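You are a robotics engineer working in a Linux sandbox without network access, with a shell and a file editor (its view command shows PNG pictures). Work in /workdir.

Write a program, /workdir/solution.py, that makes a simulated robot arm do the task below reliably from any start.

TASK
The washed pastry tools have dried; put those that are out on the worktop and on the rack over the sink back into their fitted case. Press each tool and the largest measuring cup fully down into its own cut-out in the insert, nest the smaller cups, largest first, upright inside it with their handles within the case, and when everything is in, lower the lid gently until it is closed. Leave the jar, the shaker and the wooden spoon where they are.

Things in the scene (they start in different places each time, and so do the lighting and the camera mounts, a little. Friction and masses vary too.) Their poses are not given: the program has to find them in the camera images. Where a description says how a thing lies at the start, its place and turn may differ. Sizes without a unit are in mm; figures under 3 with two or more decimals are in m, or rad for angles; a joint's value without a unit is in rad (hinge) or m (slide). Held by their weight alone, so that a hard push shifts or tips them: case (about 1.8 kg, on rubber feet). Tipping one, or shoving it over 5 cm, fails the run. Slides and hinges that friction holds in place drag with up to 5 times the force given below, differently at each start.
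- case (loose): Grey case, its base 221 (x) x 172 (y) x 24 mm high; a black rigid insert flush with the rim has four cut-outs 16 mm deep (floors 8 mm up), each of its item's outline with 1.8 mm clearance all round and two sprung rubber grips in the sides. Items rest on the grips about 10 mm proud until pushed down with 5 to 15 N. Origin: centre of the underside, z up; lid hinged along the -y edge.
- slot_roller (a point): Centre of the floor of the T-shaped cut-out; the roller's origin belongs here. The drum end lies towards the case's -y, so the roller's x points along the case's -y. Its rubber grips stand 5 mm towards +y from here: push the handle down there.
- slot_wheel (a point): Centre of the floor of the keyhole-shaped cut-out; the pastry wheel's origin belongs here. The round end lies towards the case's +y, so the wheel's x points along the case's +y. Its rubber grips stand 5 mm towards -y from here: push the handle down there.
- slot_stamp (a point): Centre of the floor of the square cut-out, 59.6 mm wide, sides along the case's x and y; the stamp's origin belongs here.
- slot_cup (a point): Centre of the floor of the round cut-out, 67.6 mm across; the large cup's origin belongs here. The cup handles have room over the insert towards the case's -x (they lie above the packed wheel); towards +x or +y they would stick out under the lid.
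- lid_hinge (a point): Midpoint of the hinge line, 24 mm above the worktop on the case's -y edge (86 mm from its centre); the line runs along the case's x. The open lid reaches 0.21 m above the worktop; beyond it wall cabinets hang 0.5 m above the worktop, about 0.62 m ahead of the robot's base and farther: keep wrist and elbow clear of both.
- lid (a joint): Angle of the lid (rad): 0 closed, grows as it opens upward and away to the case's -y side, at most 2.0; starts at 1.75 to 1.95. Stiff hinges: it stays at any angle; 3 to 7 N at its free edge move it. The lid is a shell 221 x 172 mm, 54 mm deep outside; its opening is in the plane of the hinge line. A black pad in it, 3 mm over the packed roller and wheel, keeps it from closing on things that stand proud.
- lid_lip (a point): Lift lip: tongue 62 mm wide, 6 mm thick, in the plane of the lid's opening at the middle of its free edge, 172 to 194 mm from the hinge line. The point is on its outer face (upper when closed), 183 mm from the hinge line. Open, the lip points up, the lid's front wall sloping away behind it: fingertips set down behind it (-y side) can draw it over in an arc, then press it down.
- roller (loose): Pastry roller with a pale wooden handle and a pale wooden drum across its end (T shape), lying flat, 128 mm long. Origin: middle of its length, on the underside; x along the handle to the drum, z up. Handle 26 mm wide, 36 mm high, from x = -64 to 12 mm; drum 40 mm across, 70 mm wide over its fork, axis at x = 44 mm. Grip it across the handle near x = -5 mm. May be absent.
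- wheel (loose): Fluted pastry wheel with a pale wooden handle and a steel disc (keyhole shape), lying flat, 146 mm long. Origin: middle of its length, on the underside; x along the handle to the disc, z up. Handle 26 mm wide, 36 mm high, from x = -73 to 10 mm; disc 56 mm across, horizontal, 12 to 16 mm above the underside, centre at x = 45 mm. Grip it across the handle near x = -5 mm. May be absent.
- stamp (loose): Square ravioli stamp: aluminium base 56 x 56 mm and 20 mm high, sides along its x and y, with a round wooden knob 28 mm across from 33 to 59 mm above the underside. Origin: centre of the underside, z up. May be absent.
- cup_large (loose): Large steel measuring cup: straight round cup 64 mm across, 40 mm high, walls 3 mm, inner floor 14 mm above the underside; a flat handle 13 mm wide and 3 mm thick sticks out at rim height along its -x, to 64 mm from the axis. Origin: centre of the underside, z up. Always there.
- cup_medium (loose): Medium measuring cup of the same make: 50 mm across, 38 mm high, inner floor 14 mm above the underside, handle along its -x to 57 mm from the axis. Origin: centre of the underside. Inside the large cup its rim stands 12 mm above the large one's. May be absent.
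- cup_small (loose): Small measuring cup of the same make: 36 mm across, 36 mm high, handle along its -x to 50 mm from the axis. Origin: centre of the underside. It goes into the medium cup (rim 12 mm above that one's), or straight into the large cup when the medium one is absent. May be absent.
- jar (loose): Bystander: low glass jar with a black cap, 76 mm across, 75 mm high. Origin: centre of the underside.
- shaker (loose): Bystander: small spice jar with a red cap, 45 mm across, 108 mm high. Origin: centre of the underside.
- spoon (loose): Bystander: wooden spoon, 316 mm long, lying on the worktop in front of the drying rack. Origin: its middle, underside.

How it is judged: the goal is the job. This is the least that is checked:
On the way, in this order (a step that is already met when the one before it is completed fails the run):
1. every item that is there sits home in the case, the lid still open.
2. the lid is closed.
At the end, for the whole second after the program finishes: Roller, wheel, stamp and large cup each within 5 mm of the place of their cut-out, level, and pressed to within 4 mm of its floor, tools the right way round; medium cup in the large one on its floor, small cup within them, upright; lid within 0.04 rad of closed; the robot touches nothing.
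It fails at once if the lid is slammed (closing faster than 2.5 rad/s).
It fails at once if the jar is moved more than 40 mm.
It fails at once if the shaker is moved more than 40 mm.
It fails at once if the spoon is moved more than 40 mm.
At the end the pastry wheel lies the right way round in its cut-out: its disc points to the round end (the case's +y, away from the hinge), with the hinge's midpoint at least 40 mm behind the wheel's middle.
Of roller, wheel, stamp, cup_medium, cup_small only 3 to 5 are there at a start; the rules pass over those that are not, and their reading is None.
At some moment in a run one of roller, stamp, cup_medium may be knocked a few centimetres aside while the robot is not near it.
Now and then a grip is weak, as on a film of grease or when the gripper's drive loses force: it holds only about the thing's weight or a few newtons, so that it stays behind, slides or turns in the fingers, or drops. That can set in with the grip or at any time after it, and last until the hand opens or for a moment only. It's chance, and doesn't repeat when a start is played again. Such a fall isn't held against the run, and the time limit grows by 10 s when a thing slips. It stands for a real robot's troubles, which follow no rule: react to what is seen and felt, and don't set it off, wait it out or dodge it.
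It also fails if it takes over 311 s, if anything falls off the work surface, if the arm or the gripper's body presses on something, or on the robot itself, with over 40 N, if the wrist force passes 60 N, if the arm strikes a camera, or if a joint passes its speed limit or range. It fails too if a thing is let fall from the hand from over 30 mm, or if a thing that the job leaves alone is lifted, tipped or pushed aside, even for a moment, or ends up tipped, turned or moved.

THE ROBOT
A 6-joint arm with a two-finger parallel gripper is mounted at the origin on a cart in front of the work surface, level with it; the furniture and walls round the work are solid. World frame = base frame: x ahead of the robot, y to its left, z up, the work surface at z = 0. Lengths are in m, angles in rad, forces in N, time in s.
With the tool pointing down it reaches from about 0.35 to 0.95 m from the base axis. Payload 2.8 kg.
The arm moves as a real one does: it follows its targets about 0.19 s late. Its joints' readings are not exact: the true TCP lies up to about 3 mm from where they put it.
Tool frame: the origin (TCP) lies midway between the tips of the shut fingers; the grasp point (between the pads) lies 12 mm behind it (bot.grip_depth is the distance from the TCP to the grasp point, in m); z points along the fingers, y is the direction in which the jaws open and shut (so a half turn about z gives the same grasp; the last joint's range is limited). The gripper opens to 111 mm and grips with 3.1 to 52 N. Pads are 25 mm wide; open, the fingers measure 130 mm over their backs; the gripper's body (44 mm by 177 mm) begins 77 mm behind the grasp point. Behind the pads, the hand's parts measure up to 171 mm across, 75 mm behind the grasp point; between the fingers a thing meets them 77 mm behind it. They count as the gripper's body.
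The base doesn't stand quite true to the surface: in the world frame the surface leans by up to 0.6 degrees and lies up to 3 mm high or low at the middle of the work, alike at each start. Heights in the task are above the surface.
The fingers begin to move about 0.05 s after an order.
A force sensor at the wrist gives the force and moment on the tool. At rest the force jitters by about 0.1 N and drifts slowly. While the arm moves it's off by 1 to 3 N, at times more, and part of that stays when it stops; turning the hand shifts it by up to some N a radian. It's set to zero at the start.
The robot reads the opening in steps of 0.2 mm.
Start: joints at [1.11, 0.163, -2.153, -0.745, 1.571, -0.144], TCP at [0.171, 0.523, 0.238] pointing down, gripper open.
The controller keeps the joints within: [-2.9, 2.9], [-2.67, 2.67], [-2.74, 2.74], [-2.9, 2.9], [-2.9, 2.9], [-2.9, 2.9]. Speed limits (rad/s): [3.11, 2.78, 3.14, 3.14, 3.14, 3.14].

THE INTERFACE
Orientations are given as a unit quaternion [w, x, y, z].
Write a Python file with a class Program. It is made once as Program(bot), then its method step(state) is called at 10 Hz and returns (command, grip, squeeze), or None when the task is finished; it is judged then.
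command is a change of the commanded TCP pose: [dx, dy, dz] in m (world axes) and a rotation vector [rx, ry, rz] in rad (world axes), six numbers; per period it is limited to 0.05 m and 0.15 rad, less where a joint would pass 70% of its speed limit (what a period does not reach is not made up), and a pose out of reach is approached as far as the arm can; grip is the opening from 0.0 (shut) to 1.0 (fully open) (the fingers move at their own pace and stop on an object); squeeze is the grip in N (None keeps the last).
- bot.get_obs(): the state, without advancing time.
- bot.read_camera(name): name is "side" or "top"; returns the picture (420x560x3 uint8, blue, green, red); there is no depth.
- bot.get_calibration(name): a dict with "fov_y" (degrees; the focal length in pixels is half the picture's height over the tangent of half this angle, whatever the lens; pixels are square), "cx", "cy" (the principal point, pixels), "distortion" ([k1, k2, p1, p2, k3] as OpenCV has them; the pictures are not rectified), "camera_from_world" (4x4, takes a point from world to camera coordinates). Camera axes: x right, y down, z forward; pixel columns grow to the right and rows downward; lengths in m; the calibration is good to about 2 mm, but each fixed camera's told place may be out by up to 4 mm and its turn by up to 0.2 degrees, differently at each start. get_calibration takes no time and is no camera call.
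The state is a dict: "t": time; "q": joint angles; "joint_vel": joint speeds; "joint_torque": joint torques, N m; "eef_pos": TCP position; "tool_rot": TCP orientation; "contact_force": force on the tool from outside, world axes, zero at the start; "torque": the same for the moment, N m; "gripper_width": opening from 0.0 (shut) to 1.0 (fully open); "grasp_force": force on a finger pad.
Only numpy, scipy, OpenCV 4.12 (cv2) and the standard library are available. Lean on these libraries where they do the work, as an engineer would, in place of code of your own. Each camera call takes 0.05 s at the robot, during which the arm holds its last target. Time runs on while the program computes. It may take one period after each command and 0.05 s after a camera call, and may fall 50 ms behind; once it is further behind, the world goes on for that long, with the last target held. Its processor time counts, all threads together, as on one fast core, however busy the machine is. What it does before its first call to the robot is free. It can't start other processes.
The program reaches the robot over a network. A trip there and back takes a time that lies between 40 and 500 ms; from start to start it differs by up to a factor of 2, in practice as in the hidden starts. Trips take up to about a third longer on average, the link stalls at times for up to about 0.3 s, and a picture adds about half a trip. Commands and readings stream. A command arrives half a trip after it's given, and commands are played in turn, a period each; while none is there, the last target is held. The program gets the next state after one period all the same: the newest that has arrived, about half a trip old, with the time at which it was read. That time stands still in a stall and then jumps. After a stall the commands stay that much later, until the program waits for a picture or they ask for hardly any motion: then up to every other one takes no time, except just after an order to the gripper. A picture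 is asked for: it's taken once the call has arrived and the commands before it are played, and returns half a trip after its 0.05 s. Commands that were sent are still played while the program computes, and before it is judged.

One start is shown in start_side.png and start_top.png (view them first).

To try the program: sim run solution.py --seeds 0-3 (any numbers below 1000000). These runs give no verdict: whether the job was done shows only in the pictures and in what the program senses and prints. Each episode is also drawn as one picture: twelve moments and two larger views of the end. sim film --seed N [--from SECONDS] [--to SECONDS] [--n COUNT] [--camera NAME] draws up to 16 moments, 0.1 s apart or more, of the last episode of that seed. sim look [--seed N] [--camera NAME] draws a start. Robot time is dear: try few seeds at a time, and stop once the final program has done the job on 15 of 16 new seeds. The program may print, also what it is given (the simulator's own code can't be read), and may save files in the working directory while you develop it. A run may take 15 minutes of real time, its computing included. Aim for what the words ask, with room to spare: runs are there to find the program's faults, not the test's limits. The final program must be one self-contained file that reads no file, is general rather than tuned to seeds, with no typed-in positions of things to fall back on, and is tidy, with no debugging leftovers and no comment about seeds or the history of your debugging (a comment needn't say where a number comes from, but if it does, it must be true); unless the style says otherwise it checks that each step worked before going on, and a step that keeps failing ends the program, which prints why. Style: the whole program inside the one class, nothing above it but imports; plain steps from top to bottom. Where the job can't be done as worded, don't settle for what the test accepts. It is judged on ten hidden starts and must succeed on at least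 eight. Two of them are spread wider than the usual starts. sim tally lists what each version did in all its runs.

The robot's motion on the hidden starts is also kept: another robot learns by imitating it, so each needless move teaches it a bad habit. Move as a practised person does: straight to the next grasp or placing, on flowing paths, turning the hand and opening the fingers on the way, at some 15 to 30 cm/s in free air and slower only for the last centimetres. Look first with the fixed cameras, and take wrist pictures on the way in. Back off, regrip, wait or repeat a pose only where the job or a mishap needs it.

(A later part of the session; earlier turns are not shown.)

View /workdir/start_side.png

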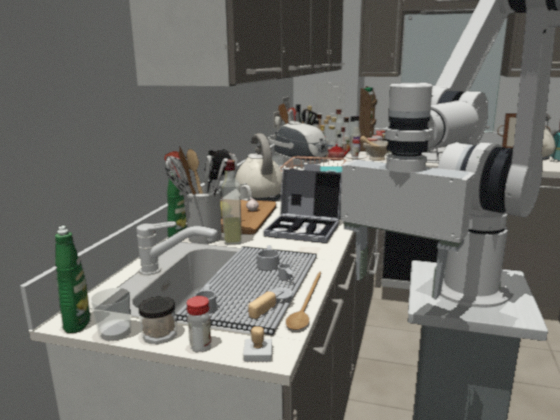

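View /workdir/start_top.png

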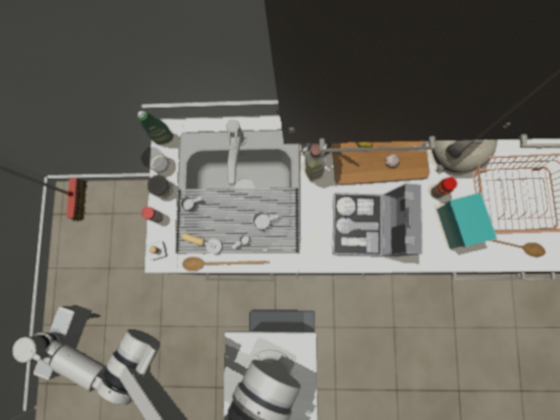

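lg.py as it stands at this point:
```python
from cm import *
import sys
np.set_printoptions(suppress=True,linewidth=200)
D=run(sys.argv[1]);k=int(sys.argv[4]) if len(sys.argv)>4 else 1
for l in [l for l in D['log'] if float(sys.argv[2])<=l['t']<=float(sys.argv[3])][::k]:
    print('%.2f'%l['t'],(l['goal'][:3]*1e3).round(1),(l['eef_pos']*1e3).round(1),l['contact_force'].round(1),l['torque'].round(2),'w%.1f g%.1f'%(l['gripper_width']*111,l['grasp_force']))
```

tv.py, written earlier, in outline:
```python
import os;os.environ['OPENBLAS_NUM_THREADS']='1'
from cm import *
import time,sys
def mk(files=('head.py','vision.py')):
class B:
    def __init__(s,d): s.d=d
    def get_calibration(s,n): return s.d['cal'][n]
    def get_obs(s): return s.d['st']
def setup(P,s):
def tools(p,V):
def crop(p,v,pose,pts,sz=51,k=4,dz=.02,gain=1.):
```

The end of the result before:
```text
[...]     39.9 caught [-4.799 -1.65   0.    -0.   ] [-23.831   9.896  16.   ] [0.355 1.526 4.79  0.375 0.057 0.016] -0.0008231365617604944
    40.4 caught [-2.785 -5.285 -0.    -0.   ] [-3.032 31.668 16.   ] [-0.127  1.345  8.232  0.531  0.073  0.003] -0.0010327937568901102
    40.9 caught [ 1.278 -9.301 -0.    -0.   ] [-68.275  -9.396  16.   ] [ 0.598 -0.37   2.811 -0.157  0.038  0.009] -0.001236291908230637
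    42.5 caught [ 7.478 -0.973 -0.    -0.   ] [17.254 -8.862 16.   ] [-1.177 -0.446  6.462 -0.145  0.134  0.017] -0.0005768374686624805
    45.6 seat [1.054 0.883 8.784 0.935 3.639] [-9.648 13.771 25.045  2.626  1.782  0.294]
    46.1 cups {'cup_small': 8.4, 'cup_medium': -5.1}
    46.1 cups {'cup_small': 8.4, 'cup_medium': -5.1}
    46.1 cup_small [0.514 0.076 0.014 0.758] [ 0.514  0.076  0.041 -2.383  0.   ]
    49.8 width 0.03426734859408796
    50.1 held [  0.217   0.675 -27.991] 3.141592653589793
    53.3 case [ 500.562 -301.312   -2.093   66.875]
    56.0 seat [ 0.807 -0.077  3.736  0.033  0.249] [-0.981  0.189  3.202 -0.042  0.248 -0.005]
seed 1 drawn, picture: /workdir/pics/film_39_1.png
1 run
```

```bash
cd /workdir; python3 lg.py 0 23.6 26.3; echo; python3 lg.py 0 51.2 53.4;echo; python3 lg.py 1 10.7 13; echo;python3 lg.py 1 23.6 25.5; echo; python3 lg.py 1 36.8 39
cat > vr.py <<'E'
from tv import *
# crops of the case in every picture of the given runs
o=[]
for s in sys.argv[1:]:
    D=run(s);c=D['pic'][-1]['case']
    for p in D['pic'][2:]:
        if p['st']['eef_pos'][1]>-.15 and p['name']=='side' or p['st']['eef_pos'][1]<-.15 and p['name']=='top': continue
        m=proj(D['cal'][p['name']],c[:3]+[0,0,.04]).round()
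        im=cv2.resize(cv2.getRectSubPix(p['img'],(79,71),tuple(m)),None,fx=4,fy=4,interpolation=cv2.INTER_CUBIC);cv2.putText(im,'%s %.1f'%(s,p['st']['t']),(0,12),0,.5,(0,0,255));o.append(im)
sheet(o,6)
E
python3 vr.py 0 1
```

View /workdir/v.png

```text
23.66 [ 442.3 -259.4   39.4] [ 441.9 -259.3   41.3] [-0.5 -0.1 -2.2] [0.01 0.01 0.01] w25.9 g14.0
23.76 [ 442.3 -259.4   39.3] [ 442.1 -258.9   40.8] [-0.1  0.1 -1.8] [ 0.02  0.02 -0.  ] w25.9 g14.0
23.81 [ 442.3 -259.4   39.3] [ 442.1 -258.8   40.6] [-0.  0. -2.] [0.02 0.   0.01] w25.9 g14.0
23.96 [ 442.3 -259.4   38.4] [ 442.1 -258.6   40. ] [ 0.4  0.2 -2.1] [ 0.01  0.01 -0.01] w25.9 g14.0
24.06 [ 442.3 -259.4   37.5] [ 442.1 -258.6   39.7] [-0.2  0.  -2.4] [-0.01  0.    0.02] w25.9 g20.0
24.06 [ 442.3 -259.4   36.6] [ 442.1 -258.6   39.7] [-0.2  0.  -2.4] [-0.01  0.    0.02] w25.9 g20.0
24.06 [ 442.3 -259.4   35.7] [ 442.1 -258.6   39.7] [-0.2  0.  -2.4] [-0.01  0.    0.02] w25.9 g20.0
24.36 [ 442.3 -259.4   34.8] [ 441.9 -258.5   38.7] [-0.2 -0.1 -2.1] [-0.01 -0.02  0.02] w25.9 g20.0
24.45 [ 442.3 -259.4   33.9] [ 441.9 -258.5   38.6] [ 0.1 -0.3 -1.6] [ 0.01 -0.01 -0.  ] w25.9 g20.0
24.56 [ 442.3 -259.4   33. ] [ 442.1 -258.6   38.4] [ 0.  -0.1  0.3] [ 0.05 -0.05 -0.02] w25.9 g20.0
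24.66 [ 442.3 -259.4   32.1] [ 442.2 -258.7   37.9] [ 0.5 -0.8  3.9] [ 0.03 -0.21 -0.04] w25.9 g20.0
24.76 [ 442.3 -259.5   31.2] [ 442.2 -258.7   37.1] [ 1.7 -2.7  3.5] [-0.32 -0.6  -0.14] w25.9 g20.0
24.86 [ 442.4 -259.6   30.3] [ 442.1 -258.6   36.1] [ 4.6 -3.6  4.7] [-0.54 -1.01 -0.23] w25.9 g20.0
24.95 [ 442.5 -259.7   29.4] [ 442.3 -258.7   35.4] [ 3.2 -2.6  6.5] [-0.3  -0.73 -0.12] w25.9 g20.0
25.06 [ 442.6 -259.8   28.5] [ 442.5 -259.    34.7] [ 2.6 -3.1  8.9] [-0.35 -0.59  0.01] w25.9 g20.0
25.16 [ 442.6 -259.9   27.6] [ 442.7 -259.2   34.1] [ 1.9 -3.6 11.1] [-0.36 -0.49  0.09] w25.9 g20.0
25.26 [ 442.6 -260.    27.5] [ 442.9 -259.3   33.4] [ 0.5 -4.  13.5] [-0.47 -0.18  0.12] w25.9 g20.0
25.36 [ 442.6 -260.    33.6] [ 442.9 -259.6   32.6] [-2.  -3.3 15.5] [-0.41  0.24  0.05] w25.9 g20.0
25.45 [ 442.6 -260.    33.6] [ 442.9 -259.8   31.9] [-3.3 -3.7 17.4] [-0.49  0.54 -0.01] w25.9 g20.0
25.55 [ 442.6 -260.    34.6] [ 443.  -260.2   31.2] [-3.7 -5.2 18.1] [-0.71  0.6  -0.07] w25.9 g20.0
25.66 [ 442.6 -260.    39.2] [ 443.3 -260.4   31. ] [-7.5  1.2 31.9] [ 0.37  1.38 -0.1 ] w25.9 g20.0

51.23 [ 575.6 -251.6   42.9] [ 576.  -251.3   45.6] [ 0.2 -0.2 -1.1] [-0.01  0.01  0.  ] w64.8 g14.0
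51.33 [ 575.6 -251.6   42.5] [ 575.9 -251.3   45.1] [ 0.1 -0.3 -0.9] [-0.01 -0.01 -0.  ] w64.8 g14.0
51.43 [ 575.6 -251.6   42.1] [ 575.9 -251.3   44.6] [ 0.4 -0.2 -1.4] [-0.02 -0.   -0.01] w64.8 g14.0
51.52 [ 575.6 -251.6   42. ] [ 575.8 -251.3   44.2] [ 0.4 -0.2 -1. ] [-0.01 -0.01 -0.01] w64.8 g14.0
51.63 [ 575.6 -251.6   42. ] [ 575.8 -251.3   43.8] [ 0.4  0.1 -1.1] [-0.02 -0.   -0.  ] w64.8 g14.0
51.73 [ 575.6 -251.6   41.1] [ 575.8 -251.2   43.4] [ 0.3 -0.3 -1.2] [-0.03 -0.02 -0.02] w64.8 g14.0
51.83 [ 575.6 -251.6   40.2] [ 575.7 -251.2   42.9] [ 0.3 -0.6 -1.1] [-0.02  0.01  0.01] w64.6 g20.0
51.93 [ 575.6 -251.6   39.3] [ 575.7 -251.2   42.6] [ 0.1 -0.4 -1.5] [-0.03 -0.   -0.01] w64.6 g20.0
52.03 [ 575.6 -251.6   38.4] [ 575.7 -251.2   42.1] [ 0.4 -0.4 -1.2] [-0.02 -0.   -0.01] w64.6 g20.0
52.12 [ 575.6 -251.6   37.5] [ 575.8 -251.2   41.6] [-1.4  0.3  5.4] [0.3  0.25 0.03] w64.6 g20.0
52.23 [ 575.5 -251.5   36.6] [ 576.4 -251.5   41.4] [-2.6  1.1 10.9] [0.54 0.46 0.07] w64.6 g20.1
52.33 [ 575.4 -251.5   35.7] [ 577.1 -251.9   41.3] [-3.2  0.6 13.9] [0.59 0.52 0.08] w64.6 g20.1
52.43 [ 575.2 -251.5   34.8] [ 577.6 -252.2   41. ] [-3.8 -1.1 15.9] [0.31 0.53 0.05] w64.6 g20.1
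52.52 [ 574.9 -251.6   33.9] [ 577.8 -252.4   40.6] [-8.7 -2.  21.7] [0.27 1.55 0.11] w64.6 g20.1
52.63 [ 574.6 -251.6   33. ] [ 577.8 -252.7   40. ] [-9.6 -1.1 23.5] [0.38 1.76 0.08] w64.6 g20.2
52.73 [ 574.2 -251.6   32.1] [ 577.7 -253.    39.2] [-10.4  -1.4  24. ] [0.27 1.91 0.03] w64.6 g20.3
52.83 [ 573.8 -251.7   31.2] [ 577.1 -253.4   38.1] [-10.2  -6.2  18.1] [-0.86  2.01  0.05] w64.8 g20.2
52.93 [ 573.4 -251.8   30.3] [ 576.9 -253.8   37.1] [-15.   -3.6  22.2] [-0.29  2.78  0.01] w64.8 g20.3
53.03 [ 573.  -251.9   30.2] [ 576.7 -254.1   36.4] [-17.7  -2.8  22.7] [-0.23  3.35 -0.01] w64.8 g20.3
53.13 [ 573.  -251.9   35.8] [ 575.8 -254.4   34.8] [-18.5  -3.3  16.8] [-0.56  3.57  0.03] w64.8 g20.2
53.23 [ 573.  -251.9   35.8] [ 575.6 -254.6   33.9] [-21.9  -1.1  18.4] [-0.06  4.28  0.01] w64.8 g20.2
53.33 [ 573.  -251.9   36.8] [ 575.6 -254.6   33.6] [-17.9  -0.6  14.9] [-0.    3.49  0.01] w64.8 g20.1

10.70 [ 568.5 -323.3   55.7] [ 567.9 -324.8   57.9] [ 0.2  0.1 -1.2] [ 0.01 -0.   -0.01] w27.6 g14.0
10.80 [ 568.5 -323.3   55.3] [ 567.9 -324.7   57.4] [-0.   0.3 -1.5] [-0.    0.02 -0.01] w27.6 g14.0
10.91 [ 568.5 -323.3   54.9] [ 568.2 -324.    56.9] [ 0.6  0.3 -1.3] [ 0.01  0.01 -0.01] w27.6 g14.0
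11.00 [ 568.5 -323.3   54.5] [ 568.5 -323.4   56.5] [ 0.2 -0.3 -1.6] [ 0.02 -0.    0.01] w27.6 g14.0
11.10 [ 568.5 -323.3   54.1] [ 568.7 -323.    56.1] [ 0.2  0.2 -1.4] [ 0.    0.01 -0.01] w27.6 g14.0
11.20 [ 568.5 -323.3   54. ] [ 568.8 -322.9   55.7] [ 0.3  0.2 -1.5] [-0.01  0.01  0.01] w27.6 g14.0
11.31 [ 568.5 -323.3   54. ] [ 568.8 -322.8   55.2] [ 0.1  0.3 -1.6] [ 0.01 -0.01  0.01] w27.6 g14.0
11.41 [ 568.5 -323.3   53.1] [ 568.7 -322.9   54.9] [ 0.5  0.1 -2.2] [ 0.01 -0.   -0.01] w27.6 g14.0
11.51 [ 568.5 -323.3   52.2] [ 568.6 -322.9   54.6] [ 0.4 -0.2 -1.8] [ 0.   -0.    0.01] w27.6 g20.0
11.60 [ 568.5 -323.3   51.3] [ 568.7 -323.    54.6] [ 0.2  0.1 -1.5] [-0.01  0.   -0.01] w27.6 g20.0
11.71 [ 568.5 -323.3   50.4] [ 568.7 -323.    54.1] [ 0.3 -0.3 -1.7] [-0.01  0.02 -0.01] w27.6 g20.0
11.80 [ 568.5 -323.3   49.5] [ 568.9 -323.2   53.7] [-0.8 -0.6  4.5] [-0.01  0.37  0.03] w27.6 g19.9
11.91 [ 568.5 -323.3   48.6] [ 569.2 -323.4   53.3] [-1.3 -1.2  9.4] [-0.05  0.5   0.04] w27.6 g20.0
12.01 [ 568.5 -323.4   47.7] [ 569.4 -323.7   52.9] [ 0.4 -3.3 11. ] [-0.31  0.2   0.02] w27.6 g20.0
12.10 [ 568.5 -323.6   46.8] [ 569.6 -323.9   52.5] [ 0.8 -3.7 12.5] [-0.58  0.13  0.01] w27.6 g20.0
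12.21 [ 568.5 -323.7   45.9] [ 569.7 -324.3   52. ] [ 0.5 -5.1 15.8] [-0.88  0.09 -0.08] w27.6 g20.0
12.31 [ 568.5 -324.    45. ] [ 569.8 -324.6   51.5] [ 0.1 -6.8 18.4] [-1.2   0.21 -0.09] w27.6 g20.0
12.40 [ 568.5 -324.3   44.1] [ 569.9 -324.9   51. ] [-0.8 -8.3 21.4] [-1.4   0.38 -0.11] w27.6 g20.0
12.51 [ 568.5 -324.6   43.2] [ 569.9 -325.3   50.4] [-1.5 -9.  24.3] [-1.7   0.52 -0.04] w27.6 g20.1
12.61 [ 568.5 -324.6   50.7] [ 569.9 -325.4   49.7] [-1.3 -9.5 26. ] [-1.86  0.49 -0.08] w27.6 g20.0
12.70 [ 568.5 -324.6   50.7] [ 569.9 -325.6   49.1] [ -1.4 -10.5  28. ] [-2.07  0.46 -0.08] w27.6 g20.0
12.80 [ 568.5 -324.6   51.7] [ 569.9 -325.6   48.7] [ -0.2 -11.1  27.4] [-2.22  0.22 -0.09] w27.9 g20.0
12.90 [ 568.5 -324.6   55.9] [ 568.5 -324.    46.6] [ 1.3  1.6 -1.2] [0.08 0.05 0.  ] w32.7 g0.0

23.67 [ 439.4 -308.3   39.1] [ 439.6 -308.3   40.5] [ 0.1  0.2 -1.4] [ 0.01  0.01 -0.  ] w26.1 g13.8
23.77 [ 439.4 -308.3   38.2] [ 439.6 -308.3   40.1] [ 0.6  0.3 -1.5] [0.02 0.   0.  ] w26.1 g13.8
23.87 [ 439.4 -308.3   37.3] [ 439.6 -308.3   39.8] [ 0.2  0.4 -1.5] [ 0.01 -0.   -0.01] w26.1 g19.8
23.98 [ 439.4 -308.3   36.4] [ 439.6 -308.3   39.8] [ 0.7  0.3 -1.5] [ 0.03 -0.    0.  ] w26.1 g19.8
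24.07 [ 439.4 -308.3   35.5] [ 439.6 -308.3   39.4] [ 0.4  0.4 -1.7] [0.01 0.   0.  ] w26.1 g19.8
24.17 [ 439.4 -308.3   34.6] [ 439.5 -308.2   38.4] [ 0.1  0.3 -0.6] [ 0.03 -0.01 -0.01] w26.1 g19.8
24.27 [ 439.4 -308.3   33.7] [ 439.5 -308.2   37.6] [-0.5 -0.3  3.3] [0.17 0.22 0.05] w25.9 g20.0
24.38 [ 439.4 -308.3   32.8] [ 439.5 -308.2   36.8] [ 0.5 -1.1  3.6] [ 0.03 -0.05 -0.01] w25.9 g20.0
24.47 [ 439.4 -308.3   31.9] [ 439.4 -308.1   35.8] [ 0.3 -0.9  3.6] [ 0.04 -0.01 -0.02] w25.9 g20.0
24.57 [ 439.3 -308.4   31. ] [ 439.6 -308.4   35. ] [-1.8 -1.7  4.4] [-0.1   0.37  0.07] w25.9 g20.0
24.67 [ 439.2 -308.4   30.1] [ 439.7 -308.6   34.3] [-3.2 -1.6  7.9] [-0.15  0.73  0.04] w25.9 g20.0
24.77 [ 439.1 -308.5   29.2] [ 439.7 -308.9   33.7] [-4.9 -1.2 11.6] [-0.04  1.18  0.03] w25.9 g20.0
24.87 [ 438.9 -308.5   28.3] [ 439.8 -309.2   33. ] [-5.3 -1.9 12.5] [-0.19  1.13  0.03] w25.9 g20.0
24.97 [ 438.7 -308.6   27.4] [ 440.  -309.3   32.4] [-4.9 -3.1 12.9] [-0.4   1.12  0.02] w25.9 g20.0
25.07 [ 438.6 -308.7   27.3] [ 440.2 -309.6   31.7] [-4.4 -3.5 14.9] [-0.49  1.03 -0.04] w25.9 g20.0
25.17 [ 438.6 -308.7   32.3] [ 440.3 -309.8   31.3] [-11.9   2.7  27.7] [ 0.66  2.4  -0.08] w25.9 g20.0
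25.27 [ 438.6 -308.7   32.3] [ 440.5 -310.1   31.1] [-16.1   7.7  37.4] [ 1.53  3.34 -0.03] w25.9 g20.0
25.37 [ 438.6 -308.7   33.3] [ 440.5 -310.2   31. ] [-15.6   6.1  35.5] [ 1.14  3.23 -0.09] w25.9 g20.0
25.47 [ 438.6 -308.7   37.9] [ 440.1 -309.5   30.2] [0.3 0.5 0. ] [ 0.04  0.   -0.01] w31.0 g0.0

36.89 [ 561.8 -255.7   44.8] [ 562.  -255.4   46.9] [-0.3  0.4 -1.1] [-0.01  0.01 -0.01] w63.4 g14.0
36.99 [ 561.8 -255.7   44.4] [ 561.9 -255.4   46.4] [-0.1  0.5 -1. ] [0.01 0.01 0.  ] w63.4 g14.0
37.09 [ 561.8 -255.7   44. ] [ 561.9 -255.3   46. ] [-0.   0.2 -0.4] [ 0.    0.   -0.02] w63.4 g14.0
37.20 [ 561.8 -255.7   43.6] [ 561.9 -255.4   45.6] [-0.3  0.7  1.5] [0.06 0.12 0.01] w63.4 g14.0
37.29 [ 561.8 -255.7   46.6] [ 562.1 -255.4   45.6] [-1.1  1.2  5. ] [0.23 0.22 0.02] w63.4 g14.0
37.39 [ 561.8 -255.7   47.6] [ 562.3 -255.6   45.5] [-1.7  2.   8.3] [0.42 0.35 0.05] w63.4 g14.0
37.49 [ 562.3 -257.2   47.6] [ 562.4 -255.6   45.4] [-1.9  1.5  9.7] [0.46 0.42 0.02] w63.4 g14.0
37.59 [ 562.8 -258.7   47.6] [ 562.4 -255.6   45.5] [-2.   1.7  9.7] [0.48 0.43 0.02] w63.4 g14.0
37.69 [ 562.8 -258.7   46.5] [ 562.4 -255.7   45.5] [-1.8  1.4  9.6] [0.45 0.41 0.07] w63.4 g14.0
37.79 [ 562.8 -258.7   47.6] [ 562.3 -255.9   45.5] [-0.   2.5  6.9] [0.62 0.02 0.  ] w63.4 g14.0
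37.89 [ 563.1 -260.1   47.6] [ 562.3 -257.1   45.5] [-0.1  1.7  4. ] [ 0.34 -0.   -0.  ] w63.4 g14.0
37.99 [ 563.4 -261.6   47.6] [ 562.3 -257.7   45.4] [-0.1  1.9  3.6] [ 0.35 -0.    0.01] w63.4 g14.0
38.09 [ 563.4 -261.6   46.3] [ 562.2 -258.    45.3] [0.1 1.5 2.2] [ 0.21 -0.11 -0.04] w63.4 g14.0
38.19 [ 563.4 -261.6   47.6] [ 562.2 -258.8   45.9] [ 0.1  1.1 -2. ] [ 0.    0.02 -0.01] w63.4 g14.0
38.29 [ 562.4 -261.    47.6] [ 562.8 -260.2   46.9] [ 0.9  0.3 -1.3] [-0.02  0.   -0.  ] w63.4 g14.0
38.39 [ 560.4 -259.8   47.6] [ 563.3 -261.1   47.4] [ 0.3  0.3 -1. ] [-0.01  0.01  0.  ] w63.4 g14.0
38.49 [ 558.3 -258.6   47.6] [ 563.3 -261.2   47.5] [ 0.4  0.5 -1.3] [ 0.01  0.   -0.  ] w63.4 g14.0
38.60 [ 557.4 -258.1   47.6] [ 563.6 -261.4   48.3] [ 0.2  0.7 -1.6] [ 0.    0.   -0.01] w63.4 g14.0
38.70 [ 557.4 -258.1   47.2] [ 563.8 -261.6   49.7] [ 0.5  0.5 -0.4] [-0.03 -0.06 -0.02] w63.4 g14.0
38.80 [ 557.4 -258.1   46.8] [ 560.6 -259.5   48.5] [ 0.7  0.5 -0.3] [ 0.01  0.01 -0.01] w63.4 g14.0
38.89 [ 557.4 -258.1   46.4] [ 558.7 -258.3   48.1] [-0.3  0.6 -1.7] [ 0.01  0.03 -0.01] w63.4 g14.0
38.99 [ 557.4 -258.1   46. ] [ 558.1 -257.9   48.1] [ 0.   0.5 -1. ] [-0.    0.02 -0.02] w63.4 g14.0
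```

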